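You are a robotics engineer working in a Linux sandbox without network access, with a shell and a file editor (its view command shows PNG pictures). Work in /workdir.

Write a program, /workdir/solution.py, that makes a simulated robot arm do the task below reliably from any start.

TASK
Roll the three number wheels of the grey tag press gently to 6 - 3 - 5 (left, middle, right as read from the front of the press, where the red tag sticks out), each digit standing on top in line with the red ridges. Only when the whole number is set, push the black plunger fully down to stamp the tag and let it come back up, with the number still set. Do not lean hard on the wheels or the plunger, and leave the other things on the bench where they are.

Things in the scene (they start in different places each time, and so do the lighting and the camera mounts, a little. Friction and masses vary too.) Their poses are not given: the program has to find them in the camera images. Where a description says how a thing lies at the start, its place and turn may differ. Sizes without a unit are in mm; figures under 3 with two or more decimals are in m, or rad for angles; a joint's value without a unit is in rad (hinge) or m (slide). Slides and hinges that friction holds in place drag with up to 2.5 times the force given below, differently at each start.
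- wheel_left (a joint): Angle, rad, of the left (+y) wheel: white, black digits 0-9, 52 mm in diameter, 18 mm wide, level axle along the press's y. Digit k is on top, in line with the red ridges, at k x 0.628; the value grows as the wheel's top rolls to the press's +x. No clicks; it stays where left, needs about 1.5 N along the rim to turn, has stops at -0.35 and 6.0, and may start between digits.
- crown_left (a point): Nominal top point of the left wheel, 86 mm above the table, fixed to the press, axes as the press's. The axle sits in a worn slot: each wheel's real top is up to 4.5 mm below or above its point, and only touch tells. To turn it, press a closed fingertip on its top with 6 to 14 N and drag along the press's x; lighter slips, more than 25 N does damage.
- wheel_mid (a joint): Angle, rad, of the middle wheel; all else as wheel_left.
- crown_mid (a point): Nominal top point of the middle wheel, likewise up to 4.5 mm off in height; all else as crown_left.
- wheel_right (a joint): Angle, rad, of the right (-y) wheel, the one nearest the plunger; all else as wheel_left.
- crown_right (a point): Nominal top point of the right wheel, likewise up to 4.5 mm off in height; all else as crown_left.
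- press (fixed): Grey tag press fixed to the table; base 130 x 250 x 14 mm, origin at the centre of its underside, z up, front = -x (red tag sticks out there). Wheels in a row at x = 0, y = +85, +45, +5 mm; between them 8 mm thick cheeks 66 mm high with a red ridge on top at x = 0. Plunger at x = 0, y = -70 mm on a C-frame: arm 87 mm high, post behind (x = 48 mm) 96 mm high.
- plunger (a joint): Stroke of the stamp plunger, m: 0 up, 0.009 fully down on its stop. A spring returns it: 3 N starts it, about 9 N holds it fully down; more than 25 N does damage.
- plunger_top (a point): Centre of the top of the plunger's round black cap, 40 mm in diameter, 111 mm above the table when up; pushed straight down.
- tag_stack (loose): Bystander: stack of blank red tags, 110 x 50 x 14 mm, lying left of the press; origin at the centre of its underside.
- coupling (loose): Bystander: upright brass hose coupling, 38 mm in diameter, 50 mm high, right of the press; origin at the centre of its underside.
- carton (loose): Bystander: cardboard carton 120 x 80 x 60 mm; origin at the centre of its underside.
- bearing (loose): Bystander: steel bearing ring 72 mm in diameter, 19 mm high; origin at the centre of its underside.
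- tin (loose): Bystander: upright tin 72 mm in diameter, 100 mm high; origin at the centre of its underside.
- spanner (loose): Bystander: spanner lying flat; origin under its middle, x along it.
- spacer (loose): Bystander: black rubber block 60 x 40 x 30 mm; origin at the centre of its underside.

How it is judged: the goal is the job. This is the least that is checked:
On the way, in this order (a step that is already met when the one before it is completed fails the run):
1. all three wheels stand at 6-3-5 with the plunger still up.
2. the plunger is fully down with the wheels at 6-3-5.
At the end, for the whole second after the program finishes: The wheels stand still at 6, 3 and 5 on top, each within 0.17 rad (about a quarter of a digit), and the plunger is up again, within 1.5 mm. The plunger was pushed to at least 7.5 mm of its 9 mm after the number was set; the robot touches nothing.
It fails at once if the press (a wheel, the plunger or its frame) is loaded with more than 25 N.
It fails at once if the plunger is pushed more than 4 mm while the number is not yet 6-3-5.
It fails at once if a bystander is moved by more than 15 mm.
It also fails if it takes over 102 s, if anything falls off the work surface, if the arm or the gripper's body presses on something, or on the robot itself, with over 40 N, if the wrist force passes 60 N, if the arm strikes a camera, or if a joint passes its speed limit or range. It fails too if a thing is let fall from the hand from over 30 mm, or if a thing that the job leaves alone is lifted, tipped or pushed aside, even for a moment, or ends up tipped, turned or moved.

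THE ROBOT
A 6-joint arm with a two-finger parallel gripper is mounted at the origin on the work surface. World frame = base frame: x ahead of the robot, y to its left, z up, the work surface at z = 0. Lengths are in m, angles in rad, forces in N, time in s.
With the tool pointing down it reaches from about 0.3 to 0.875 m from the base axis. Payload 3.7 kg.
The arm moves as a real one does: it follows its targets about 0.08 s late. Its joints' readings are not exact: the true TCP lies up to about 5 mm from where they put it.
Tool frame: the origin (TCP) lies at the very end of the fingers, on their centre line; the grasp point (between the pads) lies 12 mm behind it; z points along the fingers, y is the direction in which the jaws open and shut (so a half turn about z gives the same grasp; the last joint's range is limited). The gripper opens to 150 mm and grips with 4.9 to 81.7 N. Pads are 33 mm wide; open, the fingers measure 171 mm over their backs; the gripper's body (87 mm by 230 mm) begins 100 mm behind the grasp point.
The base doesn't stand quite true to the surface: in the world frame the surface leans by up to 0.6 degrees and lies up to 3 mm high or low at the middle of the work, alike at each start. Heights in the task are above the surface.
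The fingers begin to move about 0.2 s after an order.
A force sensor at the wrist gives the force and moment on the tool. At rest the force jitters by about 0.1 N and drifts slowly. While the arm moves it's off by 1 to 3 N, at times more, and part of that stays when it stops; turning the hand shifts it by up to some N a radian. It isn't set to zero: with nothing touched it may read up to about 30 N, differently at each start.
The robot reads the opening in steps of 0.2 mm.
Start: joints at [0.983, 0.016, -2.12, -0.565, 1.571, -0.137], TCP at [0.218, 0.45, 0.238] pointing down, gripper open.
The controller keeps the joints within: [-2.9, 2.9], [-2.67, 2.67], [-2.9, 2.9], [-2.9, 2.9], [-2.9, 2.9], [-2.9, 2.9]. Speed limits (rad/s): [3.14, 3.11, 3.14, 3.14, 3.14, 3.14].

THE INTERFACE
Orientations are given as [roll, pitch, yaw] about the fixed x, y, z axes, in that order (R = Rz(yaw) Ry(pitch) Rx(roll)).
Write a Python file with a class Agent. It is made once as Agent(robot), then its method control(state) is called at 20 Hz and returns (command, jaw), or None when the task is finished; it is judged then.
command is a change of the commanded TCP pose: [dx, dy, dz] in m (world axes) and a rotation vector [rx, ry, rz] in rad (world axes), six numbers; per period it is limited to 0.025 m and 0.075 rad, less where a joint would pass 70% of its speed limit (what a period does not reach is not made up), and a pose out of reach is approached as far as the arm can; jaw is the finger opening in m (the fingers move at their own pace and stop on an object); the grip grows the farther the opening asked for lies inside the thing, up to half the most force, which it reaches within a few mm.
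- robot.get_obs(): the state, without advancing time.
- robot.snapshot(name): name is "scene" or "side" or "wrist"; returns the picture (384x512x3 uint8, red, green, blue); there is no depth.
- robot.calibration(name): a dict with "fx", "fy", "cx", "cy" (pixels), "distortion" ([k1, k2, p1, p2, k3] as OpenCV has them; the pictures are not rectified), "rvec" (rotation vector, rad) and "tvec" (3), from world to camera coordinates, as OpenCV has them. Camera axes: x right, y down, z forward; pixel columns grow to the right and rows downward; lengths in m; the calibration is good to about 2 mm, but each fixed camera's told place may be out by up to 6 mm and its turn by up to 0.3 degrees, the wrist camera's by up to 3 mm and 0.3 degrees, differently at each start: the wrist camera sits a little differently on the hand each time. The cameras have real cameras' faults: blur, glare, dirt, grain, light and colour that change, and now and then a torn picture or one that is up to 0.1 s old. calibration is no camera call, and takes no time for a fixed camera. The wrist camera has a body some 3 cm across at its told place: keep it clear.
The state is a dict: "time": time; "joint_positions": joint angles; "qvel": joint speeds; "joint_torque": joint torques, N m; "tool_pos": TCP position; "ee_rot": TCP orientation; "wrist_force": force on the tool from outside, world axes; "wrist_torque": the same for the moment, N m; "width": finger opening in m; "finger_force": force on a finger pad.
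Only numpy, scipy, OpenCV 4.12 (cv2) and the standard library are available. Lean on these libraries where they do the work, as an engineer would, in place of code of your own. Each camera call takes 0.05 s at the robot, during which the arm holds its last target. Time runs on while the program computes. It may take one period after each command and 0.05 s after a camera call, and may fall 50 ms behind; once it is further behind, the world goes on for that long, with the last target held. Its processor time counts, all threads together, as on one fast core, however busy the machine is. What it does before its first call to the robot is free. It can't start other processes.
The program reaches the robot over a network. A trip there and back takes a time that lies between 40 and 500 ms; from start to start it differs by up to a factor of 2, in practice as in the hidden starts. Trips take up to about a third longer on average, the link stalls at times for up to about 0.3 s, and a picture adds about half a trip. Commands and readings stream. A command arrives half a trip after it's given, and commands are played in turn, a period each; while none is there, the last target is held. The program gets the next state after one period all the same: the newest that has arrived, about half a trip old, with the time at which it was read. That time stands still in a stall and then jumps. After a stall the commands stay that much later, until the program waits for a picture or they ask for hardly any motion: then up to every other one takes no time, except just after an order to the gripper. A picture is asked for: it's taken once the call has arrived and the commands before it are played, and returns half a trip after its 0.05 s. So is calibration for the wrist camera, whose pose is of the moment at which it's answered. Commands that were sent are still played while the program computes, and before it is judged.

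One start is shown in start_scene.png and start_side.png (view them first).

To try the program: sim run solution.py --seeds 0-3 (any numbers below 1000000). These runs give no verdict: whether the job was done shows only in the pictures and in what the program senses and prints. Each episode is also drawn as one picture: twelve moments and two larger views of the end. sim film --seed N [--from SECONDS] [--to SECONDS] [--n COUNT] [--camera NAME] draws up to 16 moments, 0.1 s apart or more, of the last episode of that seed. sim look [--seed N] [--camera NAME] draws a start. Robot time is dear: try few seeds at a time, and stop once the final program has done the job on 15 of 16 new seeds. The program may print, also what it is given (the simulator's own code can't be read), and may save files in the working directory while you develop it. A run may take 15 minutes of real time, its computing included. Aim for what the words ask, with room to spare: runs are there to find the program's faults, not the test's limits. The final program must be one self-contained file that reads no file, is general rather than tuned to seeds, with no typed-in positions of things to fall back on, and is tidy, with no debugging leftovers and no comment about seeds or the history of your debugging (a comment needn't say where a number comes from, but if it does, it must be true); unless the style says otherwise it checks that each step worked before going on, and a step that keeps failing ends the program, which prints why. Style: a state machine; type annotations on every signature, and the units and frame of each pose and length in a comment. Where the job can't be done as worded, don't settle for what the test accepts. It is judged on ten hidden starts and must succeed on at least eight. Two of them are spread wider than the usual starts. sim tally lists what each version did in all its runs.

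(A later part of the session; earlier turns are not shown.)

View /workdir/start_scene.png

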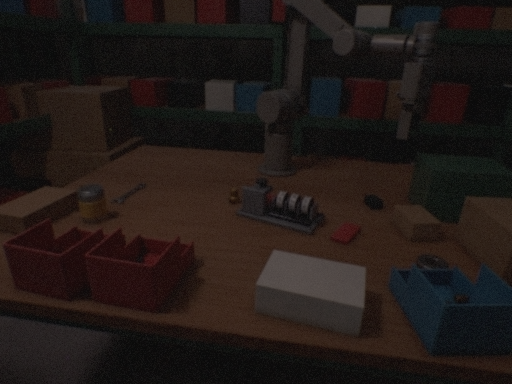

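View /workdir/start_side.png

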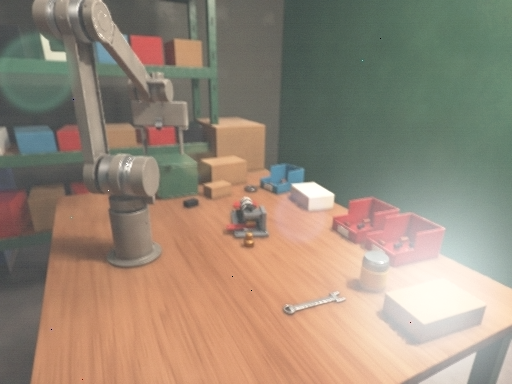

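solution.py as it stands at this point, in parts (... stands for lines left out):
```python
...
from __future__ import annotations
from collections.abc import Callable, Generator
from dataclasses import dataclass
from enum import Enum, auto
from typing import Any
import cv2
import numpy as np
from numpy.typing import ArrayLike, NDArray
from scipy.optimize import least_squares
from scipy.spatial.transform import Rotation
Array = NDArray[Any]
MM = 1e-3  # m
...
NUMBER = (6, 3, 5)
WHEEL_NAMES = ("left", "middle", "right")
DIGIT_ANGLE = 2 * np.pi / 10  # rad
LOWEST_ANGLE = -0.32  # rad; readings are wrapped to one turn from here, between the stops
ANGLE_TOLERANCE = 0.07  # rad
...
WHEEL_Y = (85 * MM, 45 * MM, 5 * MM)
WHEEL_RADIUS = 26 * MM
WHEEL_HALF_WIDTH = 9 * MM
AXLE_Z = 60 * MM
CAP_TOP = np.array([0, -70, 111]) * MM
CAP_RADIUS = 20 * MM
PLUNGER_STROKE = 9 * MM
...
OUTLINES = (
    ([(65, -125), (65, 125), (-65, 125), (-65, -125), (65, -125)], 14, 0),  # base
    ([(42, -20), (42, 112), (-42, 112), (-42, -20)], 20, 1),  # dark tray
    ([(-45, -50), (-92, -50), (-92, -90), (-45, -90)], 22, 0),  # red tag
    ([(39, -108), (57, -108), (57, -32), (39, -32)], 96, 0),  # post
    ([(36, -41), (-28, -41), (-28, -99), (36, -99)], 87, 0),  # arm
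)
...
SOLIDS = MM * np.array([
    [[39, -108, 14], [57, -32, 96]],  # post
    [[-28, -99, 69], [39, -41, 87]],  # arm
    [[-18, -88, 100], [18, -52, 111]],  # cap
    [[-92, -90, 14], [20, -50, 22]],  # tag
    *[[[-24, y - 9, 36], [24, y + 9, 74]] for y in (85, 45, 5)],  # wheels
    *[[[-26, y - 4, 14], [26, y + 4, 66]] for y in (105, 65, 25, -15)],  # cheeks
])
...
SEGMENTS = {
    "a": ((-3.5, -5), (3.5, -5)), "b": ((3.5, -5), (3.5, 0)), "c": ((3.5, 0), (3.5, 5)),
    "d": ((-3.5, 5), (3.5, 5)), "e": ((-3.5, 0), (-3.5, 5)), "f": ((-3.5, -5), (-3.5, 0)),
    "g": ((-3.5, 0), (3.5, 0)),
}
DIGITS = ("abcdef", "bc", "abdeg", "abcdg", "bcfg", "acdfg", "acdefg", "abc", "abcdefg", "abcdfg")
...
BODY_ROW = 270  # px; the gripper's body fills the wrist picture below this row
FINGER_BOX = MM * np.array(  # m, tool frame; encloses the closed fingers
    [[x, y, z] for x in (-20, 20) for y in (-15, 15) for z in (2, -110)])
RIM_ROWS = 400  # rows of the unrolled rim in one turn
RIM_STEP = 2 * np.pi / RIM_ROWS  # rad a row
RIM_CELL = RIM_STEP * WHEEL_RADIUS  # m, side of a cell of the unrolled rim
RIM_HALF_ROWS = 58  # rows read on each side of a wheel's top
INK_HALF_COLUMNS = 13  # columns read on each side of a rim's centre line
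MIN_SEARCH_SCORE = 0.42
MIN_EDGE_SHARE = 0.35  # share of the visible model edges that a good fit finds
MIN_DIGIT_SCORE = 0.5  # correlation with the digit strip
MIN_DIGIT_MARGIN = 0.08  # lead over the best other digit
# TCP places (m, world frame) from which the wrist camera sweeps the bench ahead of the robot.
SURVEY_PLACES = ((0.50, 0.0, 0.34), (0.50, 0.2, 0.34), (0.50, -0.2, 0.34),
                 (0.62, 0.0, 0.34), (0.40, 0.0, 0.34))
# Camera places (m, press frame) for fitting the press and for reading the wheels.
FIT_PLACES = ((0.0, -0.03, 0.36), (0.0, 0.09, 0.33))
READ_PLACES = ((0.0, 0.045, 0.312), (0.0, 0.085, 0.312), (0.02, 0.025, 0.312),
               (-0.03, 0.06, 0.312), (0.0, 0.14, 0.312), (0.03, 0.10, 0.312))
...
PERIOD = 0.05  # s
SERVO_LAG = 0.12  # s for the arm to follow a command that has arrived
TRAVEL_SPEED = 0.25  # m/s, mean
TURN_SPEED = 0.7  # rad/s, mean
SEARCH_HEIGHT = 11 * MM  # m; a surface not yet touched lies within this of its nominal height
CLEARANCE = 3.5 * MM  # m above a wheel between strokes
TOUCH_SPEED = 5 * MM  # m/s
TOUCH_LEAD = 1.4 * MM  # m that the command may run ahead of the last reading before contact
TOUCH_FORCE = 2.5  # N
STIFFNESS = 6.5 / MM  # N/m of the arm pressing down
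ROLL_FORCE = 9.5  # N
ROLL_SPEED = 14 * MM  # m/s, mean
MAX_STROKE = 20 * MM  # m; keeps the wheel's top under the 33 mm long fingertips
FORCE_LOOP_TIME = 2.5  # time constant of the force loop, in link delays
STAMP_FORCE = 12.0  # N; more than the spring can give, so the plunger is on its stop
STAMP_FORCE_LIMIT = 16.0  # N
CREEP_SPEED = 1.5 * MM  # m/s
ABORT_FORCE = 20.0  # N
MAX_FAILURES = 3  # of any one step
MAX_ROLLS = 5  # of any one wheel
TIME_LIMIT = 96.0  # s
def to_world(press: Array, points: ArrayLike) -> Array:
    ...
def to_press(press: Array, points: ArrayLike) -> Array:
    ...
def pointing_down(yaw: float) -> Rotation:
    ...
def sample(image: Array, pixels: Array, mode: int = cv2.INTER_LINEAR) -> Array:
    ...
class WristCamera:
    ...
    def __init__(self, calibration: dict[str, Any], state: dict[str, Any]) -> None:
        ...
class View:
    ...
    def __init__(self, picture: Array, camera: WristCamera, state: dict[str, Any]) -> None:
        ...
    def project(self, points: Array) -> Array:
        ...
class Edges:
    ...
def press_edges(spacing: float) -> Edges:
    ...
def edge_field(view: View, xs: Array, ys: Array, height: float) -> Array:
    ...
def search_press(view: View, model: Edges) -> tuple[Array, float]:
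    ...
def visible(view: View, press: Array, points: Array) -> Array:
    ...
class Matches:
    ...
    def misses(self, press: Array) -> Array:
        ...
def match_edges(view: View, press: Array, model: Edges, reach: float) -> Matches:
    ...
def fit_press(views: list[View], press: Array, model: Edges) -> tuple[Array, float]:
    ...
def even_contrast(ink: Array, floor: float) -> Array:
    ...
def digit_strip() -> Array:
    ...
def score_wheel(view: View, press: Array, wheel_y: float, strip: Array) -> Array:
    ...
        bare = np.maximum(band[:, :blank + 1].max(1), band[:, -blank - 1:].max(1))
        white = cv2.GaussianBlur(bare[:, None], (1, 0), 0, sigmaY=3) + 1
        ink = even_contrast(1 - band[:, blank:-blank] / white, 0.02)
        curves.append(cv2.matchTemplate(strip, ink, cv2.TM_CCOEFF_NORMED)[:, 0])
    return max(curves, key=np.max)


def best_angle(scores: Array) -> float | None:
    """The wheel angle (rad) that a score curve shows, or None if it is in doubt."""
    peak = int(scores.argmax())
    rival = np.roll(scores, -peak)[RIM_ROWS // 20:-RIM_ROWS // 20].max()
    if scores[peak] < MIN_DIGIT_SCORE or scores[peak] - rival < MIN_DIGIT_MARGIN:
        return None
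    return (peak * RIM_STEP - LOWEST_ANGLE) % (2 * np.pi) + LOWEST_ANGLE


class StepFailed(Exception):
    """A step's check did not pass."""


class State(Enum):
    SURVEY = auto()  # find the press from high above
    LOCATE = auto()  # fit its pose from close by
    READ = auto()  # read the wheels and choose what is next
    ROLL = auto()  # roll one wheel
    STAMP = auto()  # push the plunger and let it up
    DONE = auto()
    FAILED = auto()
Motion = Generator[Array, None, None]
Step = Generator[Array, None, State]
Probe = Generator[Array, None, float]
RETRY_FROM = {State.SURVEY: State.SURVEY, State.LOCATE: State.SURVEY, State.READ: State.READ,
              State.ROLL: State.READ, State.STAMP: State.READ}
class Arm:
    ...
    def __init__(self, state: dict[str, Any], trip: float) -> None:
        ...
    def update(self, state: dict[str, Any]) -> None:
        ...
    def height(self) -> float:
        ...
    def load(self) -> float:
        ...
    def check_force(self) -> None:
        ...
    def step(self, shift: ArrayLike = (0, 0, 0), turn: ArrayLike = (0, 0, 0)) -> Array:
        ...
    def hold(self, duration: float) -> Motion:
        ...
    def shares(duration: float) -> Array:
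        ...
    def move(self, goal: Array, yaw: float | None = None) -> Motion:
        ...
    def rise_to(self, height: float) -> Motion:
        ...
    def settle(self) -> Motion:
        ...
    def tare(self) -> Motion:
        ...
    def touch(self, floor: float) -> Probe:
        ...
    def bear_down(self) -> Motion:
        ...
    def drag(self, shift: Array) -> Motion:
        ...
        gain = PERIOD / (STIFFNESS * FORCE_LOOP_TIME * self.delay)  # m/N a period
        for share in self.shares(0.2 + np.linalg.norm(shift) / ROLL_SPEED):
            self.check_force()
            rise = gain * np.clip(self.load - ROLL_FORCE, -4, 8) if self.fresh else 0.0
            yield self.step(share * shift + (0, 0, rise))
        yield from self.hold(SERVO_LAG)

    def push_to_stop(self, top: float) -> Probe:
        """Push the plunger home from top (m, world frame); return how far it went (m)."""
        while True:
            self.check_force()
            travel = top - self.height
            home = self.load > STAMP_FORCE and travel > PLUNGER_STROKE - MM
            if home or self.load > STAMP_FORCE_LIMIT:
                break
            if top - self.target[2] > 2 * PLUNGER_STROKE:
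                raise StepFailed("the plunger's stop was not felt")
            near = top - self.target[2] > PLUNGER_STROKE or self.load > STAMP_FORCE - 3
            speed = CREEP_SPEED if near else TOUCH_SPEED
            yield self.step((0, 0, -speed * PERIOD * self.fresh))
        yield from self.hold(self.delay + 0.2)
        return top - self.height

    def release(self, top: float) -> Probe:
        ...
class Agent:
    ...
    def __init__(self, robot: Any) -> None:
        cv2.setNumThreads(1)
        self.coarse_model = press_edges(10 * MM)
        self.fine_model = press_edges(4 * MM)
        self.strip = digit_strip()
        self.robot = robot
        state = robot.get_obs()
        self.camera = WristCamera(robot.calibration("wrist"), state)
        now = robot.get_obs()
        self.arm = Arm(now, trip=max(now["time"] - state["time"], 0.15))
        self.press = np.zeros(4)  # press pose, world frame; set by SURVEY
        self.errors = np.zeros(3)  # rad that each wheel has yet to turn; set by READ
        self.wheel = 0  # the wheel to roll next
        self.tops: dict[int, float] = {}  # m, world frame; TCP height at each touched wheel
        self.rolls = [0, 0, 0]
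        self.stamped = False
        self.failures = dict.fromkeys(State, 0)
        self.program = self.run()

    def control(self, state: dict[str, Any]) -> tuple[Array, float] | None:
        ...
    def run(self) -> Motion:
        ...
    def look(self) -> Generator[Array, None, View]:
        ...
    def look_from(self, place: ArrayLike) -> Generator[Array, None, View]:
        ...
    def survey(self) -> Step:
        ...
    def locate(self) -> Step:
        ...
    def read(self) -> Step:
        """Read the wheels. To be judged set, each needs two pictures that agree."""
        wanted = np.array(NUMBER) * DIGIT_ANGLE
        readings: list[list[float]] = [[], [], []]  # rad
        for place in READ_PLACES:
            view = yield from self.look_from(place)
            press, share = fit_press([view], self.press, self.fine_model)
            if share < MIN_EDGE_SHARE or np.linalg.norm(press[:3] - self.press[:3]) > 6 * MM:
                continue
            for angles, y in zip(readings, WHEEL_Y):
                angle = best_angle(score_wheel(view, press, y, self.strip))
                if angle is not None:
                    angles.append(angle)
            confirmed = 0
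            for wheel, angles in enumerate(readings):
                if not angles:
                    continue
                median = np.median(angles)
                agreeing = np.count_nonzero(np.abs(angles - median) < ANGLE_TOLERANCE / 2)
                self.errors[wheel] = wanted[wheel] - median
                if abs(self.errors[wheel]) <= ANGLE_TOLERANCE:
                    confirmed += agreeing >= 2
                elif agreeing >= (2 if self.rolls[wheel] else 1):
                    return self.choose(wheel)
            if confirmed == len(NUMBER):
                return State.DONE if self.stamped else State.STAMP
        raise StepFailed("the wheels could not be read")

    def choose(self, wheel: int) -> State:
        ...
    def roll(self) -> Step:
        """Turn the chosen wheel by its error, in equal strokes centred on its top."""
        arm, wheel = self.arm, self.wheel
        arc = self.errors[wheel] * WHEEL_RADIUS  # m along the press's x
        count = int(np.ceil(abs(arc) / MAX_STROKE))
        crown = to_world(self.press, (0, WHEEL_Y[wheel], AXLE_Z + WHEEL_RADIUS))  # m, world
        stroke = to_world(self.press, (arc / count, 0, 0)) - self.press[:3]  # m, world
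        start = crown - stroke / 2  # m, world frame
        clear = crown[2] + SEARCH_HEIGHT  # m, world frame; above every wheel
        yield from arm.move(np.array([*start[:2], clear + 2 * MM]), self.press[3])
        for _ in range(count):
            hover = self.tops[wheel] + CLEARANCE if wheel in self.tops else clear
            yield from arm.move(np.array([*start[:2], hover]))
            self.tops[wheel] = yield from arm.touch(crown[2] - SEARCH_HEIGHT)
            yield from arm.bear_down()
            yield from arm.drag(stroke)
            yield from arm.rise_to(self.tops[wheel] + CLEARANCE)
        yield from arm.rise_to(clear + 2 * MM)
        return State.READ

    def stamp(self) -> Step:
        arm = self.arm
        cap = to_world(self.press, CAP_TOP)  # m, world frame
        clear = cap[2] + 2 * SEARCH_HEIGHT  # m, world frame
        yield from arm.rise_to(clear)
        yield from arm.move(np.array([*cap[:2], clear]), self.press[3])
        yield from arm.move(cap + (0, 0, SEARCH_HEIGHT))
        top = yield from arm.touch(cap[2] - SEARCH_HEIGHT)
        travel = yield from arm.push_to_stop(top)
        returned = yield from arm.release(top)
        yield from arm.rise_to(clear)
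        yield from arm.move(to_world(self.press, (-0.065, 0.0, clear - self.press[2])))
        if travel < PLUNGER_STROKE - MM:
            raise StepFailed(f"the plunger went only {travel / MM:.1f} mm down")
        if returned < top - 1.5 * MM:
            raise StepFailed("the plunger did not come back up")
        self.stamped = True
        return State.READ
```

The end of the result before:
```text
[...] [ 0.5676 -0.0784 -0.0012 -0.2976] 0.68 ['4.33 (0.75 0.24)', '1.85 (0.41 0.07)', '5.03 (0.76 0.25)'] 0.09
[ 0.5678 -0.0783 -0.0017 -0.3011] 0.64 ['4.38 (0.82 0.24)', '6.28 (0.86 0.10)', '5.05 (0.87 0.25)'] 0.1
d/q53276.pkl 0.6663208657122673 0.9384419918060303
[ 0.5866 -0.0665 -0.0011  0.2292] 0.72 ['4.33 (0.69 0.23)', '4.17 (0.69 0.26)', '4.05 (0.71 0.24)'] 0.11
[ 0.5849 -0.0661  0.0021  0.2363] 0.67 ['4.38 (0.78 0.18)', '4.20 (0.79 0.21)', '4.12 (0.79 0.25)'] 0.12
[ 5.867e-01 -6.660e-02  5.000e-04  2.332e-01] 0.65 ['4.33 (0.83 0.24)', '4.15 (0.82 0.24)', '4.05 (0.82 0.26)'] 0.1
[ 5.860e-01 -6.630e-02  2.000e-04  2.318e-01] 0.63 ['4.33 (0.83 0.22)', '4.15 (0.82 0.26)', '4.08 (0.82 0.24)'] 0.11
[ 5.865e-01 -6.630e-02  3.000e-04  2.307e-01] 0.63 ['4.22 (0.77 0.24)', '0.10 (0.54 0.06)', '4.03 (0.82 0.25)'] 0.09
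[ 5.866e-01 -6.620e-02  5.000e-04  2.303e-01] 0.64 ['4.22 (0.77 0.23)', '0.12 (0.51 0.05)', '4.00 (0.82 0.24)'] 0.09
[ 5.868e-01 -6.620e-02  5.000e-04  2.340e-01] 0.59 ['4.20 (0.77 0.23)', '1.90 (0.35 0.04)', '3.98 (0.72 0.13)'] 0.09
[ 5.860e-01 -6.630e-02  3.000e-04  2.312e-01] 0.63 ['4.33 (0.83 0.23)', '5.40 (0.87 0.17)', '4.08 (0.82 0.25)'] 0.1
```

```bash
cd /workdir; python3 - <<'E'
s=open('solution.py').read()
s=s.replace('''def best_angle(scores: Array) -> float | None:
    """The wheel angle (rad) that a score curve shows, or None if it is in doubt."""
    peak = int(scores.argmax())
    rival = np.roll(scores, -peak)[RIM_ROWS // 20:-RIM_ROWS // 20].max()
    if scores[peak] < MIN_DIGIT_SCORE or scores[peak] - rival < MIN_DIGIT_MARGIN:
        return None
    return (peak * RIM_STEP - LOWEST_ANGLE) % (2 * np.pi) + LOWEST_ANGLE
''','''def best_angle(scores: Array, expected: float) -> float | None:
    """The wheel angle (rad) that a score curve shows, or None if it is in doubt.

    An angle near the expected one (rad, NaN if unknown) needs no clear lead.
    """
    peak = int(scores.argmax())
    angle = (peak * RIM_STEP - LOWEST_ANGLE) % (2 * np.pi) + LOWEST_ANGLE
    rival = np.roll(scores, -peak)[RIM_ROWS // 20:-RIM_ROWS // 20].max()
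    leads = 1 - rival > MIN_DIGIT_LEAD * (1 - scores[peak])
    as_expected = abs(angle - expected) < DIGIT_ANGLE / 2
    return angle if scores[peak] > MIN_DIGIT_SCORE and (leads or as_expected) else None
''')
s=s.replace("MIN_DIGIT_MARGIN = 0.08  # lead over the best other digit","MIN_DIGIT_LEAD = 1.35  # mismatch of the best other digit over that of the digit read")
s=s.replace('''            for angles, y in zip(readings, WHEEL_Y):
                angle = best_angle(score_wheel(view, press, y, self.strip))
''','''            for angles, y, expected in zip(readings, WHEEL_Y, self.expected):
                angle = best_angle(score_wheel(view, press, y, self.strip), expected)
''')
s=s.replace('''                self.errors[wheel] = wanted[wheel] - median
''','''                self.expected[wheel] = median
                self.errors[wheel] = wanted[wheel] - median
''')
s=s.replace('''        self.wheel = 0  #''','''        self.expected = np.full(3, np.nan)  # rad; last readings plus what was rolled since
        self.wheel = 0  #''')
s=s.replace('''            yield from arm.drag(stroke)
''','''            yield from arm.drag(stroke)
            self.expected[wheel] += self.errors[wheel] / count
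''')
open('solution.py','w').write(s)
E
cat > wrap.py <<'E'

import pickle as _pk
_A=Agent; _ba=best_angle; _V=View; _pics=[]; _out=[]
class View(_V):
    def __init__(s,p,c,st):
        super().__init__(p,c,st); _pics.append((p,st))
def best_angle(s,e):
    a=_ba(s,e); p=s.argmax(); _out.append('%.2f%s(%.2f %.2f)'%(p/40,'?' if a is None else ' ',s[p],(1-np.roll(s,-p)[20:-20].max())/(1-s[p])))
    if len(_out)==3: print('   read',*_out); _out.clear()
    return a
_sp=search_press
def search_press(v,m):
    r=_sp(v,m); print('   search',r[0].round(3),round(r[1],2)); return r
def _wrap(name):
    f=getattr(Arm,name)
    def g(s,*a):
        s.tag=name; n=len(s.loads); t=s.state['time']
        r=yield from f(s,*a)
        L=s.loads[n:] or [0]; s.tag=''
        print('   %s t=%.1f dt=%.1f load %.1f..%.1f end %.1f'%(name,t,s.state['time']-t,min(L),max(L),s.load),'' if r is None else round(r*1e3,2))
        return r
    setattr(Arm,name,g)
for _n in ('touch','bear_down','drag','push_to_stop','release'): _wrap(_n)
class Agent(_A):
    def __init__(s,r):
        super().__init__(r); s.log=[]; s.arm.tag=''; s.arm.loads=[]; s.cal=r.calibration('wrist'); s.st0=r.get_obs(); print('delay',s.arm.delay)
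    def control(s,st):
        s.arm.loads.append(st['wrist_force'][2]-s.arm.zero[2])
        c=super().control(st); s.log.append((st,s.arm.target.copy(),s.arm.tag,s.arm.zero.copy()))
        if c is None:
            n='d/r%d.pkl'%int(s.log[0][0]['wrist_force'][0]*1000+50000); print(n,s.press.round(4),s.rolls,(s.errors).round(3))
            _pk.dump((s.log,_pics,s.press,s.cal,s.st0),open(n,'wb'))
        return c
E
cat solution.py wrap.py > dev.py; sim run dev.py --seeds 0-2
```

```text
seed 0: ran (99.43 s, 0.6 s of it while the program computed)
  peaks (forces smoothed over 0.04 s; joint_speed as a share of its limit): {'wrist_N': 12.3, 'joint_speed': 0.27}
  printed:
    delay 0.27
       search [ 0.529 -0.074  0.     0.   ] 0.74
       read 3.30?(0.45 1.14) 4.78?(0.50 1.34) 4.92 (0.77 1.87)
       read 3.33?(0.45 1.16) 4.78 (0.76 1.86) 4.90 (0.87 2.94)
       touch t=11.5 dt=3.8 load -0.7..4.1 end 4.1 83.77
       bear_down t=15.3 dt=0.3 load 4.9..9.1 end 9.1 
       drag t=15.6 dt=1.4 load 8.5..9.8 end 9.0 
       touch t=18.0 dt=1.7 load -0.4..4.8 end 4.8 83.78
       bear_down t=19.7 dt=0.3 load 5.8..9.0 end 9.0 
       drag t=20.0 dt=1.4 load 8.7..10.1 end 9.1 
       read 3.30?(0.44 1.16) 3.20?(0.49 1.18) 4.92 (0.76 1.84)
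       read 3.33?(0.47 1.15) 3.20 (0.72 1.73) 4.90 (0.87 2.80)
       read 3.27?(0.42 1.11) 3.17?(0.49 1.20) 4.90 (0.58 1.38)
       read 3.38?(0.44 1.06) 3.20 (0.58 1.35) 4.97 (0.84 2.25)
       touch t=29.9 dt=2.4 load -0.3..4.0 end 4.0 83.76
       bear_down t=32.3 dt=0.3 load 4.4..8.0 end 8.0 
       drag t=32.6 dt=0.6 load 7.4..9.4 end 9.4 
       read 3.30?(0.45 1.17) 3.10 (0.54 1.21) 4.92 (0.76 1.85)
       read 3.35?(0.48 1.16) 3.10 (0.73 1.80) 4.92 (0.87 2.96)
       read 3.27?(0.42 1.13) 3.08 (0.53 1.21) 4.90 (0.59 1.37)
       read 3.38?(0.44 1.06) 3.10 (0.60 1.34) 4.97 (0.84 2.23)
       read 3.33 (0.80 2.23) 3.12 (0.78 2.33) 4.95 (0.87 3.01)
       touch t=42.7 dt=3.1 load -0.6..4.2 end 4.2 87.25
       bear_down t=45.8 dt=0.3 load 6.4..9.4 end 9.2 
       drag t=46.1 dt=1.4 load 8.7..11.0 end 9.7 
       touch t=48.5 dt=1.8 load -0.4..4.9 end 4.9 87.23
       bear_down t=50.3 dt=0.3 load 6.7..9.7 end 9.7 
       drag t=50.6 dt=1.4 load 9.6..11.6 end 10.5 
       touch t=53.0 dt=1.9 load -0.6..3.8 end 3.8 87.26
       bear_down t=54.9 dt=0.3 load 6.0..9.5 end 9.5 
       drag t=55.2 dt=1.4 load 9.2..10.9 end 10.2 
       read 6.12 (0.51 1.13) 3.10 (0.54 1.22) 4.92 (0.76 1.85)
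       read 6.15 (0.54 1.12) 3.10 (0.74 1.90) 4.92 (0.88 3.05)
       touch t=61.8 dt=1.9 load -0.5..2.6 end 2.6 87.4
       bear_down t=63.7 dt=0.3 load 2.5..8.6 end 8.6 
       drag t=64.0 dt=0.5 load 7.1..8.5 end 7.1 
       read 6.12 (0.51 1.13) 3.10 (0.53 1.22) 4.92 (0.76 1.86)
       read 6.15 (0.54 1.14) 3.08 (0.73 1.82) 4.90 (0.87 2.91)
       touch t=69.8 dt=2.0 load -0.7..2.9 end 2.9 87.38
       bear_down t=71.8 dt=0.3 load 6.2..8.2 end 7.9 
       drag t=72.1 dt=0.5 load 6.9..7.9 end 6.9 
       read 6.12 (0.50 1.12) 3.10 (0.54 1.25) 4.92 (0.77 1.88)
       read 6.15 (0.54 1.13) 3.10 (0.74 1.79) 4.90 (0.86 2.67)
       touch t=78.0 dt=2.3 load -0.5..4.1 end 4.1 87.36
       bear_down t=80.3 dt=0.3 load 6.8..8.2 end 8.1 
       drag t=80.6 dt=0.6 load 6.5..8.4 end 6.5 
       read 6.12?(0.50 1.14) 3.10 (0.53 1.20) 4.92 (0.76 1.85)
       read 6.17 (0.52 1.13) 3.10 (0.73 1.82) 4.92 (0.87 2.87)
       read 6.12?(0.48 1.11) 3.10 (0.54 1.22) 4.92 (0.59 1.38)
       read 6.17?(0.46 1.11) 3.10 (0.61 1.34) 4.97 (0.84 2.22)
       read 6.17 (0.79 1.43) 3.12 (0.78 2.33) 4.95 (0.87 2.97)
       touch t=90.9 dt=2.4 load -0.8..5.5 end 5.5 87.33
       bear_down t=93.2 dt=0.3 load 6.6..8.2 end 8.2 
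       drag t=93.5 dt=0.6 load 7.1..8.4 end 7.3 
       read 6.12 (0.51 1.12) 3.10 (0.54 1.21) 4.92 (0.77 1.87)
       read 6.12 (0.54 1.12) 3.10 (0.74 1.83) 4.90 (0.87 2.96)
    Giving up: the left wheel is still -0.08 rad off after 5 tries.
    d/r53557.pkl [ 5.282e-01 -7.420e-02 -1.000e-04 -3.000e-02] [5, 2, 0] [-0.079 -0.063  0.047]
seed 1: ran (77.6 s, 0.4 s of it while the program computed)
  peaks (forces smoothed over 0.04 s; joint_speed as a share of its limit): {'wrist_N': 12.05, 'joint_speed': 0.27}
  printed:
    delay 0.27
       search [0.49  0.16  0.    0.471] 0.59
       read 4.30 (0.86 2.76) 4.95 (0.86 2.71) 2.98 (0.85 2.64)
       touch t=9.2 dt=2.6 load -0.4..2.8 end 2.8 87.66
       bear_down t=11.8 dt=0.3 load 2.3..8.5 end 7.7 
       drag t=12.1 dt=1.4 load 7.2..11.3 end 9.2 
       touch t=14.4 dt=1.7 load -0.4..4.8 end 4.8 87.6
       bear_down t=16.1 dt=0.7 load 3.0..9.2 end 9.2 
       drag t=16.8 dt=1.3 load 8.6..11.8 end 10.8 
       read 5.92 (0.86 1.66) 4.95 (0.86 2.72) 2.98 (0.87 2.98)
       touch t=21.8 dt=2.4 load -0.3..5.8 end 5.8 88.84
       bear_down t=24.2 dt=0.3 load 7.8..9.9 end 9.6 
       drag t=24.5 dt=1.5 load 7.3..10.3 end 10.3 
       touch t=27.1 dt=1.4 load -0.3..3.7 end 3.7 88.89
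       bear_down t=28.5 dt=0.3 load 6.9..9.1 end 9.0 
       drag t=28.8 dt=1.5 load 6.2..9.4 end 8.1 
       read 5.92 (0.87 1.76) 3.42 (0.81 2.42) 2.98 (0.86 2.97)
       touch t=33.8 dt=3.0 load -0.2..5.3 end 5.3 85.61
       bear_down t=36.9 dt=0.3 load 5.7..9.9 end 9.3 
       drag t=37.2 dt=1.5 load 8.5..11.7 end 9.8 
       touch t=39.8 dt=1.6 load -0.4..3.1 end 3.1 85.67
       bear_down t=41.3 dt=0.3 load 3.0..8.5 end 7.7 
       drag t=41.6 dt=1.5 load 7.3..10.8 end 9.9 
       read 5.90 (0.86 1.70) 3.42 (0.82 2.38) 4.78 (0.87 2.96)
       read 5.92 (0.86 1.55) 3.42 (0.80 2.12) 4.75 (0.87 2.86)
       touch t=48.0 dt=1.6 load -0.3..4.3 end 4.3 88.87
       bear_down t=49.6 dt=0.3 load 6.5..9.5 end 9.2 
       drag t=49.9 dt=0.9 load 6.7..9.2 end 7.2 
       read 5.90 (0.86 1.70) 3.15 (0.85 2.88) 4.78 (0.87 2.97)
       read 5.92 (0.87 1.65) 3.15 (0.82 2.42) 4.75 (0.87 2.88)
       touch t=55.6 dt=1.6 load -0.4..5.1 end 5.1 88.85
       bear_down t=57.2 dt=0.3 load 6.3..9.8 end 9.5 
       drag t=57.5 dt=0.5 load 6.8..10.3 end 6.8 
       read 5.92 (0.87 1.75) 3.15 (0.85 2.84) 4.78 (0.87 2.82)
       read 5.92 (0.86 1.55) 3.15 (0.82 2.28) 4.75 (0.87 2.96)
       touch t=62.9 dt=1.6 load -0.3..3.7 end 3.7 88.89
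       bear_down t=64.5 dt=0.3 load 6.5..9.2 end 8.9 
       drag t=64.8 dt=0.5 load 6.2..9.0 end 6.4 
       read 5.90 (0.87 1.76) 3.15 (0.85 2.83) 4.78 (0.87 2.92)
       read 5.92 (0.86 1.62) 3.15 (0.82 2.36) 4.75 (0.87 2.93)
       touch t=70.2 dt=1.5 load -0.5..2.8 end 2.8 88.91
       bear_down t=71.7 dt=0.3 load 6.5..9.1 end 8.6 
       drag t=72.0 dt=0.5 load 6.5..9.2 end 6.8 
       read 5.92 (0.87 1.73) 3.12 (0.85 2.81) 4.78 (0.87 3.04)
       read 5.92 (0.87 1.65) 3.12 (0.82 2.41) 4.75 (0.87 2.97)
    Giving up: the middle wheel is still -0.08 rad off after 5 tries.
    d/r51042.pkl [4.930e-01 1.634e-01 1.000e-04 4.526e-01] [1, 5, 1] [ 0.047 -0.079  0.141]
seed 2: ran (67.12 s, 0.55 s of it while the program computed)
  peaks (forces smoothed over 0.04 s; joint_speed as a share of its limit): {'wrist_N': 11.62, 'joint_speed': 0.27}
  printed:
    delay 0.27
       search [ 0.568 -0.08   0.    -0.314] 0.73
       read 4.40 (0.82 2.32) 5.00 (0.87 2.89) 5.08 (0.87 2.82)
       touch t=9.7 dt=2.1 load -0.4..2.5 end 2.5 89.13
       bear_down t=11.8 dt=0.7 load 3.7..8.5 end 8.1 
       drag t=12.4 dt=1.3 load 8.1..10.5 end 9.5 
       touch t=14.8 dt=1.7 load -0.4..3.8 end 3.8 89.04
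       bear_down t=16.5 dt=0.3 load 5.5..8.3 end 8.0 
       drag t=16.8 dt=1.3 load 7.8..10.2 end 9.8 
       read 6.12 (0.85 1.64) 5.00 (0.87 3.09) 5.05 (0.86 2.83)
       touch t=21.9 dt=3.0 load -0.4..2.7 end 2.7 85.18
       bear_down t=24.9 dt=0.7 load 3.3..8.8 end 8.7 
       drag t=25.6 dt=1.6 load 8.4..10.9 end 8.9 
       touch t=28.2 dt=1.7 load -0.3..3.5 end 3.5 85.16
       bear_down t=29.9 dt=0.3 load 4.1..8.1 end 7.9 
       drag t=30.2 dt=1.6 load 7.7..10.9 end 10.9 
       read 6.12 (0.85 1.60) 3.17 (0.86 3.13) 5.05 (0.87 2.83)
       read 6.12 (0.85 1.62) 3.20 (0.86 2.99) 5.08 (0.88 3.02)
       touch t=36.7 dt=2.0 load -0.6..4.5 end 4.5 89.09
       bear_down t=38.7 dt=0.3 load 5.8..8.1 end 7.9 
       drag t=39.0 dt=0.5 load 7.6..9.4 end 8.0 
       read 6.10 (0.85 1.67) 3.20 (0.86 2.94) 5.08 (0.86 2.81)
       read 6.12 (0.86 1.69) 3.20 (0.86 2.97) 5.08 (0.88 3.04)
       touch t=44.5 dt=1.9 load -0.6..4.4 end 4.4 89.1
       bear_down t=46.4 dt=0.3 load 5.2..7.8 end 7.8 
       drag t=46.7 dt=0.5 load 7.5..8.7 end 7.5 
       read 6.10 (0.85 1.64) 3.17 (0.86 3.18) 5.05 (0.86 2.77)
       read 6.12 (0.86 1.65) 3.20 (0.86 2.96) 5.08 (0.88 3.03)
       touch t=52.1 dt=1.6 load -0.4..4.0 end 4.0 89.12
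       bear_down t=53.8 dt=0.3 load 5.0..8.3 end 7.9 
       drag t=54.1 dt=0.5 load 7.8..9.3 end 8.0 
       read 6.10 (0.85 1.64) 3.20 (0.86 2.94) 5.08 (0.86 2.77)
       read 6.12 (0.86 1.62) 3.20 (0.85 2.92) 5.05 (0.88 3.16)
       touch t=59.5 dt=1.7 load -0.5..3.6 end 3.6 89.11
       bear_down t=61.2 dt=0.3 load 5.1..7.6 end 7.6 
       drag t=61.5 dt=0.5 load 7.4..9.0 end 7.9 
       read 6.10 (0.85 1.65) 3.20 (0.86 2.94) 5.08 (0.86 2.76)
       read 6.12 (0.86 1.66) 3.20 (0.86 2.94) 5.05 (0.88 2.96)
    Giving up: the left wheel is still -0.07 rad off after 5 tries.
    d/r49700.pkl [ 0.5676 -0.0785 -0.0012 -0.2999] [5, 1, 0] [-0.071 -0.126 -0.047]
seed 0 drawn, picture: /workdir/pics/film_9_0.png
seed 1 drawn, picture: /workdir/pics/film_9_1.png
seed 2 drawn, picture: /workdir/pics/film_9_2.png
3 run
```

```bash
cd /workdir; cat > t5.py <<'E'
import pickle,numpy as np,sys
from solution import *
for f in sys.argv[1:]:
    log,pics,q,_,_=pickle.load(open(f,'rb')); print(f)
    X=np.array([to_press(q,l[0]['tool_pos']) for l in log])*1e3; C=np.array([to_press(q,l[1]) for l in log])*1e3
    F=np.array([to_press(q*[0,0,0,1],l[0]['wrist_force']-l[3]) for l in log]); T=[l[2] for l in log]
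    for i in range(1,len(T)):
        if T[i]=='bear_down' and T[i-1]!=T[i]: a=i
        if T[i]=='drag' and T[i-1]!=T[i]: b=i
        if T[i-1]=='drag' and T[i]!='drag':
            e=i
            while F[e,2]>2.5: e+=1
            print('y%3.0f cmd %6.2f | x: touch %6.2f loaded %6.2f end %6.2f off %6.2f %6.2f | off-touch %6.2f  end-loaded %6.2f Fx %.1f %.1f %.1f Fy %.1f'%(C[i,1],C[i,0]-C[b-1,0],*(X[[a,b,i+3,e-1,e],0]-C[b-1,0]),X[e-1,0]-X[a,0],X[i+3,0]-X[b,0],F[b,0],F[(b+i)//2+3,0],F[i+3,0],F[i,1]))
E
python3 t5.py d/r53557.pkl d/r51042.pkl d/r49700.pkl
python3 - <<'E'
import pickle,numpy as np,sys
from solution import *
log,pics,q,_,_=pickle.load(open('d/r51042.pkl','rb'))
for l in log:
    if 24<l[0]['time']<27.5 or 57<l[0]['time']<59: print(l[2],'%.2f'%l[0]['time'],(to_press(q,l[1])*1e3).round(2),(to_press(q,l[0]['tool_pos'])*1e3).round(2),to_press(q*[0,0,0,1],l[0]['wrist_force']-l[3]).round(1), np.degrees(l[0]['ee_rot'][1]).round(2))
E
```

```text
d/r53557.pkl
y 45 cmd -14.50 | x: touch   0.40 loaded   1.43 end -12.06 off -12.44 -13.12 | off-touch -12.83  end-loaded -13.49 Fx -2.2 1.4 1.9 Fy -1.5
y 45 cmd -14.50 | x: touch   0.52 loaded   1.42 end -12.10 off -12.48 -13.15 | off-touch -13.00  end-loaded -13.51 Fx -1.6 1.8 1.8 Fy -1.7
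y 45 cmd  -3.27 | x: touch   0.47 loaded   1.15 end  -0.91 off  -1.21  -1.70 | off-touch  -1.68  end-loaded  -2.06 Fx -2.2 1.8 2.0 Fy -0.9
y 85 cmd  14.57 | x: touch   0.44 loaded   1.25 end  15.80 off  15.58  14.87 | off-touch  15.14  end-loaded  14.55 Fx -3.4 -3.6 -3.2 Fy 0.1
y 85 cmd  14.57 | x: touch   0.46 loaded   1.34 end  15.70 off  15.60  15.02 | off-touch  15.14  end-loaded  14.36 Fx -3.7 -3.7 -3.4 Fy 2.9
y 85 cmd  14.57 | x: touch   0.43 loaded   1.27 end  15.87 off  15.68  15.30 | off-touch  15.25  end-loaded  14.60 Fx -3.7 -3.7 -3.7 Fy 2.4
y 85 cmd  -2.25 | x: touch   0.33 loaded   1.00 end   0.19 off  -0.03  -0.51 | off-touch  -0.36  end-loaded  -0.82 Fx -3.5 -1.1 3.4 Fy 0.3
y 85 cmd  -2.25 | x: touch   0.39 loaded   1.00 end   0.19 off   0.16  -0.28 | off-touch  -0.23  end-loaded  -0.81 Fx -3.4 -0.0 2.9 Fy -0.2
y 85 cmd  -2.25 | x: touch   0.41 loaded   1.04 end   0.23 off   0.21   0.09 | off-touch  -0.20  end-loaded  -0.80 Fx -3.7 -1.4 3.1 Fy 0.3
y 85 cmd  -2.86 | x: touch   0.39 loaded   1.10 end  -0.34 off  -0.71  -1.44 | off-touch  -1.11  end-loaded  -1.44 Fx -3.3 1.3 3.4 Fy -0.8
d/r51042.pkl
y 85 cmd  13.89 | x: touch   0.53 loaded   1.39 end  15.18 off  15.12  14.85 | off-touch  14.59  end-loaded  13.79 Fx -1.7 -2.9 -2.5 Fy 2.2
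y 85 cmd  13.89 | x: touch   0.63 loaded   1.88 end  15.42 off  15.24  14.78 | off-touch  14.61  end-loaded  13.54 Fx -2.3 -3.2 -3.0 Fy 2.5
y 45 cmd -15.93 | x: touch   0.61 loaded   1.43 end -13.02 off -13.42 -14.14 | off-touch -14.03  end-loaded -14.45 Fx -3.2 3.5 1.7 Fy -1.0
y 45 cmd -15.93 | x: touch   0.54 loaded   1.27 end -13.01 off -13.96 -14.71 | off-touch -14.50  end-loaded -14.28 Fx -3.4 3.7 1.9 Fy -1.4
y  5 cmd  16.54 | x: touch   0.62 loaded   1.56 end  17.76 off  17.70  17.49 | off-touch  17.08  end-loaded  16.21 Fx -2.0 -3.0 -2.9 Fy 0.1
y  5 cmd  16.54 | x: touch   0.56 loaded   1.37 end  17.69 off  17.58  17.33 | off-touch  17.03  end-loaded  16.32 Fx -1.6 -2.8 -3.3 Fy 2.3
y 45 cmd  -6.94 | x: touch   0.56 loaded   1.28 end  -4.14 off  -4.65  -5.43 | off-touch  -5.20  end-loaded  -5.41 Fx -3.9 3.4 3.3 Fy -2.3
y 45 cmd  -2.45 | x: touch   0.58 loaded   1.33 end   0.19 off  -0.33  -1.11 | off-touch  -0.91  end-loaded  -1.14 Fx -3.3 1.2 3.5 Fy -0.6
y 45 cmd  -2.45 | x: touch   0.55 loaded   1.29 end   0.22 off  -0.31  -1.10 | off-touch  -0.85  end-loaded  -1.07 Fx -3.7 1.7 3.4 Fy -1.2
y 45 cmd  -2.45 | x: touch   0.51 loaded   1.17 end   0.09 off  -0.45  -1.40 | off-touch  -0.96  end-loaded  -1.09 Fx -3.2 -0.1 4.0 Fy -0.5
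d/r49700.pkl
y 85 cmd  13.07 | x: touch   0.21 loaded   1.18 end  14.37 off  14.27  13.95 | off-touch  14.06  end-loaded  13.19 Fx -2.3 -2.8 -2.1 Fy -0.7
y 85 cmd  13.07 | x: touch   0.34 loaded   1.12 end  14.19 off  14.09  13.86 | off-touch  13.76  end-loaded  13.07 Fx -2.2 -2.1 -2.3 Fy -4.0
y 45 cmd -16.34 | x: touch   0.20 loaded   1.41 end -14.07 off -14.38 -15.07 | off-touch -14.58  end-loaded -15.48 Fx -1.9 1.1 1.1 Fy -0.7
y 45 cmd -16.34 | x: touch   0.34 loaded   1.22 end -13.96 off -14.35 -15.01 | off-touch -14.70  end-loaded -15.18 Fx -1.9 1.7 1.5 Fy 1.4
y 85 cmd  -2.04 | x: touch   0.31 loaded   1.02 end   0.35 off   0.24  -0.38 | off-touch  -0.08  end-loaded  -0.66 Fx -2.8 0.9 2.4 Fy -0.9
y 85 cmd  -1.84 | x: touch   0.28 loaded   1.01 end   0.56 off  -0.06  -0.90 | off-touch  -0.34  end-loaded  -0.44 Fx -2.4 0.5 2.7 Fy -0.0
y 85 cmd  -1.84 | x: touch   0.27 loaded   1.01 end   0.53 off   0.41  -0.21 | off-touch   0.14  end-loaded  -0.48 Fx -2.6 0.4 2.4 Fy -0.6
y 85 cmd  -1.84 | x: touch   0.26 loaded   1.00 end   0.55 off   0.54  -0.19 | off-touch   0.27  end-loaded  -0.45 Fx -2.2 0.7 2.4 Fy -0.4
touch 24.02 [ 7.96 45.   87.77] [ 8.43 45.26 89.59] [0.5 0.1 0. ] -0.08
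touch 24.07 [ 7.96 45.   87.52] [ 8.42 45.26 89.34] [-0.   0.   0.1] -0.08
touch 24.12 [ 7.96 45.   87.27] [ 8.42 45.25 89.13] [ 0.2 -0.2 -0.1] -0.08
touch 24.18 [ 7.96 45.   87.02] [ 8.45 45.25 88.87] [-0.4  0.   2.5] -0.09
bear_down 24.23 [ 7.96 45.   87.02] [ 8.57 45.23 88.78] [-3.   0.7  5.8] -0.11
bear_down 24.27 [ 7.96 45.   87.02] [ 8.71 45.23 88.74] [-3.3  0.5  7.8] -0.14
bear_down 24.32 [ 7.96 45.   87.02] [ 8.9  45.22 88.73] [-3.2  0.9  8.4] -0.18
bear_down 24.38 [ 7.96 45.   87.02] [ 9.12 45.22 88.71] [-3.3  0.9  9.3] -0.22
bear_down 24.43 [ 7.96 45.   87.02] [ 9.31 45.21 88.7 ] [-3.2  0.9  9.8] -0.25
bear_down 24.48 [ 7.96 45.   87.02] [ 9.39 45.21 88.7 ] [-3.4  0.9  9.9] -0.26
drag 24.52 [ 7.9  45.   87.02] [ 9.39 45.21 88.7 ] [-3.2  1.1  9.6] -0.26
drag 24.57 [ 7.71 45.   87.02] [ 9.4  45.22 88.7 ] [-3.5  1.   9.8] -0.26
drag 24.62 [ 7.42 45.   87.02] [ 9.39 45.21 88.7 ] [-3.4  1.5  9.6] -0.26
drag 24.68 [ 7.02 45.   87.02] [ 9.4  45.21 88.71] [-3.3  1.1  9.6] -0.26
drag 24.73 [ 6.53 45.   87.03] [ 9.4  45.22 88.7 ] [-3.3  1.2 10. ] -0.26
drag 24.77 [ 5.95 45.   87.03] [ 9.39 45.22 88.7 ] [-2.8  0.9  9.9] -0.27
drag 24.82 [ 5.31 45.   87.04] [ 9.34 45.23 88.7 ] [-2.   1.   9.8] -0.28
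drag 24.87 [ 4.6  45.   87.04] [ 9.3  45.23 88.71] [-1.2  0.9 10. ] -0.3
drag 24.93 [ 3.83 45.   87.04] [ 9.22 45.24 88.7 ] [0.6 0.8 9.8] -0.33
drag 24.98 [ 3.03 45.   87.02] [ 9.1  45.24 88.75] [3.2 0.4 7.6] -0.36
drag 25.02 [ 2.19 45.   87.  ] [ 8.76 45.23 88.77] [4.1 0.3 7.4] -0.37
drag 25.07 [ 1.32 45.   86.98] [ 8.2  45.23 88.76] [4.  0.3 7.8] -0.38
drag 25.12 [ 0.44 45.   86.96] [ 7.51 45.23 88.76] [3.9 0.5 7.5] -0.38
drag 25.17 [-0.44 45.   86.94] [ 6.88 45.22 88.76] [3.8 0.4 7.8] -0.38
drag 25.23 [-1.32 45.   86.92] [ 5.95 45.23 88.76] [3.6 0.5 7.6] -0.38
drag 25.28 [-2.19 45.   86.9 ] [ 4.99 45.23 88.75] [4.2 0.4 7.8] -0.38
drag 25.32 [-3.03 45.   86.88] [ 4.29 45.22 88.75] [4.1 0.3 7.9] -0.39
drag 25.37 [-3.83 45.   86.86] [ 3.58 45.22 88.75] [3.7 0.5 7.7] -0.39
drag 25.43 [-4.6  45.   86.84] [ 2.57 45.22 88.74] [3.5 0.9 8.1] -0.39
drag 25.48 [-5.31 45.   86.82] [ 1.7  45.21 88.74] [4.  0.6 7.9] -0.39
drag 25.52 [-5.95 45.   86.8 ] [ 0.86 45.22 88.75] [3.8 0.4 7.7] -0.4
drag 25.57 [-6.53 45.   86.79] [3.000e-02 4.522e+01 8.874e+01] [3.7 0.7 8.1] -0.4
drag 25.62 [-7.02 45.   86.77] [-0.64 45.21 88.73] [4.  0.7 7.9] -0.4
drag 25.68 [-7.42 45.   86.75] [-1.53 45.21 88.73] [3.9 0.4 7.8] -0.4
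drag 25.73 [-7.71 45.   86.73] [-2.23 45.2  88.72] [3.9 0.2 8.1] -0.41
drag 25.77 [-7.9  45.   86.72] [-2.87 45.18 88.72] [4.  0.5 8.4] -0.41
drag 25.82 [-7.96 45.   86.71] [-3.44 45.16 88.71] [3.8 0.1 8.5] -0.41
drag 25.88 [-7.96 45.   86.71] [-3.93 45.15 88.71] [4.  0.4 8.4] -0.41
drag 25.93 [-7.96 45.   86.71] [-4.43 45.13 88.68] [3.  1.2 9.8] -0.41
drag 25.97 [-7.96 45.   86.71] [-4.64 45.13 88.67] [ 3.6 -0.2  7.3] -0.41
 26.02 [-7.96 45.   86.9 ] [-4.9  45.08 88.66] [ 2.6 -1.  10.3] -0.41
 26.07 [-7.96 45.   87.41] [-5.01 45.07 88.65] [ 2.4 -1.4 11.1] -0.41
 26.12 [-7.96 45.   88.15] [-5.05 45.05 88.65] [ 2.1 -0.9 10.9] -0.41
 26.18 [-7.96 45.   89.03] [-5.05 45.06 88.65] [ 1.7 -1.  11. ] -0.41
 26.22 [-7.96 45.   89.96] [-5.05 45.08 88.66] [ 2.4 -0.6  7.1] -0.41
 26.27 [-7.96 45.   90.83] [-5.11 45.06 88.77] [ 2.1 -0.6  6. ] -0.41
 26.32 [-7.96 45.   91.57] [-5.45 45.13 88.83] [ 3.6 -0.5  2.9] -0.36
 26.38 [-7.96 45.   92.09] [-6.17 45.26 88.89] [ 2.4 -0.4  1.7] -0.25
 26.43 [-7.96 45.   92.28] [-7.15 45.43 89.01] [ 0.  -0.1 -0.1] -0.09
 26.48 [-7.65 45.   92.28] [-8.03 45.54 89.53] [ 0.3  0.1 -0.2] 0.02
 26.52 [-6.78 45.   92.28] [-8.33 45.57 90.17] [-0.  -0.1 -0.1] 0.04
 26.57 [-5.48 45.   92.28] [-8.57 45.59 90.94] [-0.  -0.1 -0.2] 0.05
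 26.62 [-3.83 45.   92.28] [-8.47 45.55 91.71] [0.  0.1 0. ] 0.02
 26.68 [-1.97 45.   92.28] [-8.16 45.48 92.26] [-0.1 -0.2  0.5] -0.02
 26.73 [-0.   45.   92.28] [-7.67 45.37 92.56] [-0.3 -0.  -0.1] -0.04
 26.77 [ 1.97 45.   92.28] [-6.71 45.19 93.04] [-0.3 -0.1  0.5] -0.09
 26.82 [ 3.83 45.   92.28] [-5.24 44.91 93.44] [-0.6  0.2  0.3] -0.14
 26.88 [ 5.48 45.   92.28] [-3.47 44.65 93.59] [-0.4  0.3  0.5] -0.16
 26.93 [ 6.78 45.   92.28] [-1.53 44.57 93.55] [0.1 0.  1.1] -0.16
 26.98 [ 7.65 45.   92.28] [ 0.47 44.61 93.4 ] [-0.1  0.2  0.4] -0.15
 27.02 [ 7.96 45.   92.28] [ 2.43 44.71 93.24] [0.4 0.3 0.4] -0.13
touch 27.07 [ 7.96 45.   92.28] [ 4.29 44.83 93.1 ] [0.4 0.2 0.1] -0.12
touch 27.12 [ 7.96 45.   92.28] [ 5.93 44.94 93.  ] [-0.2 -0.4  0.4] -0.11
touch 27.18 [ 7.96 45.   92.28] [ 7.24 45.03 92.93] [ 0.3 -0.   0.1] -0.1
touch 27.23 [ 7.96 45.   92.28] [ 8.12 45.11 92.88] [ 0.3 -0.2 -0.1] -0.1
touch 27.27 [ 7.96 45.   92.28] [ 8.5  45.17 92.85] [ 0.6 -0.  -0. ] -0.09
touch 27.32 [ 7.96 45.   92.28] [ 8.5  45.23 92.8 ] [ 0.2  0.1 -0.2] -0.08
touch 27.38 [ 7.96 45.   92.28] [ 8.47 45.23 92.78] [ 0.  -0.1 -0.1] -0.08
touch 27.43 [ 7.96 45.   92.28] [ 8.46 45.23 92.77] [ 0.2 -0.   0. ] -0.08
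touch 27.48 [ 7.96 45.   92.03] [ 8.47 45.23 92.78] [0.1 0.1 0.2] -0.08
touch 57.01 [ 1.23 45.   87.83] [ 1.71 45.21 89.58] [-0.3  0.   0.3] -0.09
touch 57.06 [ 1.23 45.   87.58] [ 1.69 45.21 89.32] [ 0.2 -0.2  0.5] -0.08
touch 57.11 [ 1.23 45.   87.33] [ 1.67 45.21 89.05] [ 0.1 -0.   0.3] -0.08
touch 57.16 [ 1.23 45.   87.12] [ 1.71 45.2  88.88] [-0.6 -0.2  1.9] -0.09
bear_down 57.21 [ 1.23 45.   87.12] [ 1.8  45.18 88.8 ] [-3.1  0.7  5.1] -0.11
bear_down 57.26 [ 1.23 45.   87.12] [ 1.93 45.17 88.76] [-3.2  0.9  6.3] -0.14
bear_down 57.31 [ 1.23 45.   87.12] [ 2.11 45.15 88.75] [-2.9  1.   7.2] -0.17
bear_down 57.36 [ 1.23 45.   87.12] [ 2.32 45.12 88.72] [-3.3  1.5  9. ] -0.21
bear_down 57.41 [ 1.23 45.   87.12] [ 2.48 45.1  88.71] [-3.6  1.1  9.8] -0.23
bear_down 57.46 [ 1.23 45.   87.12] [ 2.55 45.09 88.71] [-3.3  1.9  9.6] -0.24
drag 57.51 [ 1.12 45.   87.12] [ 2.56 45.09 88.72] [-3.3  1.6  9.5] -0.25
drag 57.56 [ 0.84 45.   87.12] [ 2.55 45.09 88.71] [-3.7  1.5  9.5] -0.25
drag 57.61 [ 0.45 45.   87.13] [ 2.55 45.1  88.71] [-3.4  1.7  9.6] -0.25
drag 57.66 [ 0.   45.   87.13] [ 2.55 45.09 88.71] [-3.6  1.6  9.6] -0.25
drag 57.71 [-0.45 45.   87.13] [ 2.55 45.1  88.71] [-3.1  1.8  9.5] -0.25
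drag 57.77 [-0.84 45.   87.12] [ 2.52 45.1  88.71] [-2.5  1.8  9.3] -0.26
drag 57.81 [-1.12 45.   87.12] [ 2.47 45.1  88.71] [-1.4  1.1  9.6] -0.27
drag 57.86 [-1.23 45.   87.13] [ 2.38 45.12 88.71] [-0.2  1.6 10.3] -0.29
drag 57.91 [-1.23 45.   87.13] [ 2.27 45.14 88.71] [1.2 1.3 9.4] -0.32
drag 57.97 [-1.23 45.   87.13] [ 2.08 45.17 88.77] [3.7 0.5 7.1] -0.35
drag 58.01 [-1.23 45.   87.13] [ 1.85 45.19 88.76] [3.4 0.1 6.8] -0.35
 58.05 [-1.23 45.   87.31] [ 1.65 45.22 88.76] [ 3.5 -0.6  6.8] -0.35
 58.11 [-1.23 45.   87.79] [ 1.46 45.23 88.77] [ 3.4 -0.9  7. ] -0.35
 58.16 [-1.23 45.   88.47] [ 1.41 45.23 88.76] [ 3.2 -1.2  6.9] -0.35
 58.21 [-1.23 45.   89.29] [ 1.42 45.23 88.77] [ 3.5 -1.   6.7] -0.35
 58.26 [-1.23 45.   90.14] [ 1.42 45.23 88.77] [ 3.2 -0.8  6.4] -0.35
 58.30 [-1.23 45.   90.96] [ 1.38 45.23 88.84] [ 3.  -0.9  3.6] -0.35
 58.36 [-1.23 45.   91.64] [ 0.9  45.33 88.84] [ 2.9 -0.1  3.2] -0.28
 58.41 [-1.23 45.   92.12] [ 0.11 45.48 88.9 ] [ 1.9 -0.5  1.4] -0.17
 58.46 [-1.23 45.   92.3 ] [-0.86 45.66 89.03] [-0.8 -0.3  0.3] -0.03
 58.51 [-1.23 45.   92.48] [-1.49 45.76 89.52] [-0.5 -0.  -0. ] 0.05
 58.56 [-1.23 45.   92.99] [-1.8  45.82 90.27] [ 0.  -0.2  0.4] 0.06
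 58.61 [-1.23 45.   93.74] [-1.97 45.85 91.02] [ 0.3 -0.4  0.2] 0.06
 58.66 [-1.23 45.   94.66] [-1.84 45.78 91.74] [-0.  -0.8  0.4] 0.03
 58.71 [-1.23 45.   95.65] [-1.57 45.66 92.29] [ 0.3 -0.5  0.1] -0.01
 58.77 [-1.23 45.   96.64] [-1.39 45.55 92.71] [ 0.5 -0.2 -0.3] -0.02
 58.81 [-1.23 45.   97.55] [-1.37 45.5  93.05] [ 0.1 -0.3 -0.2] -0.01
 58.86 [-1.23 45.   98.3 ] [-1.35 45.45 93.7 ] [ 0.5 -0.3 -0.6] 0.0
 58.91 [-1.23 45.   98.81] [-1.25 45.41 94.64] [ 0.3  0.1 -0. ] -0.01
 58.96 [-1.23 45.   99.  ] [-1.11 45.36 95.76] [0.  0.1 0. ] -0.03
```

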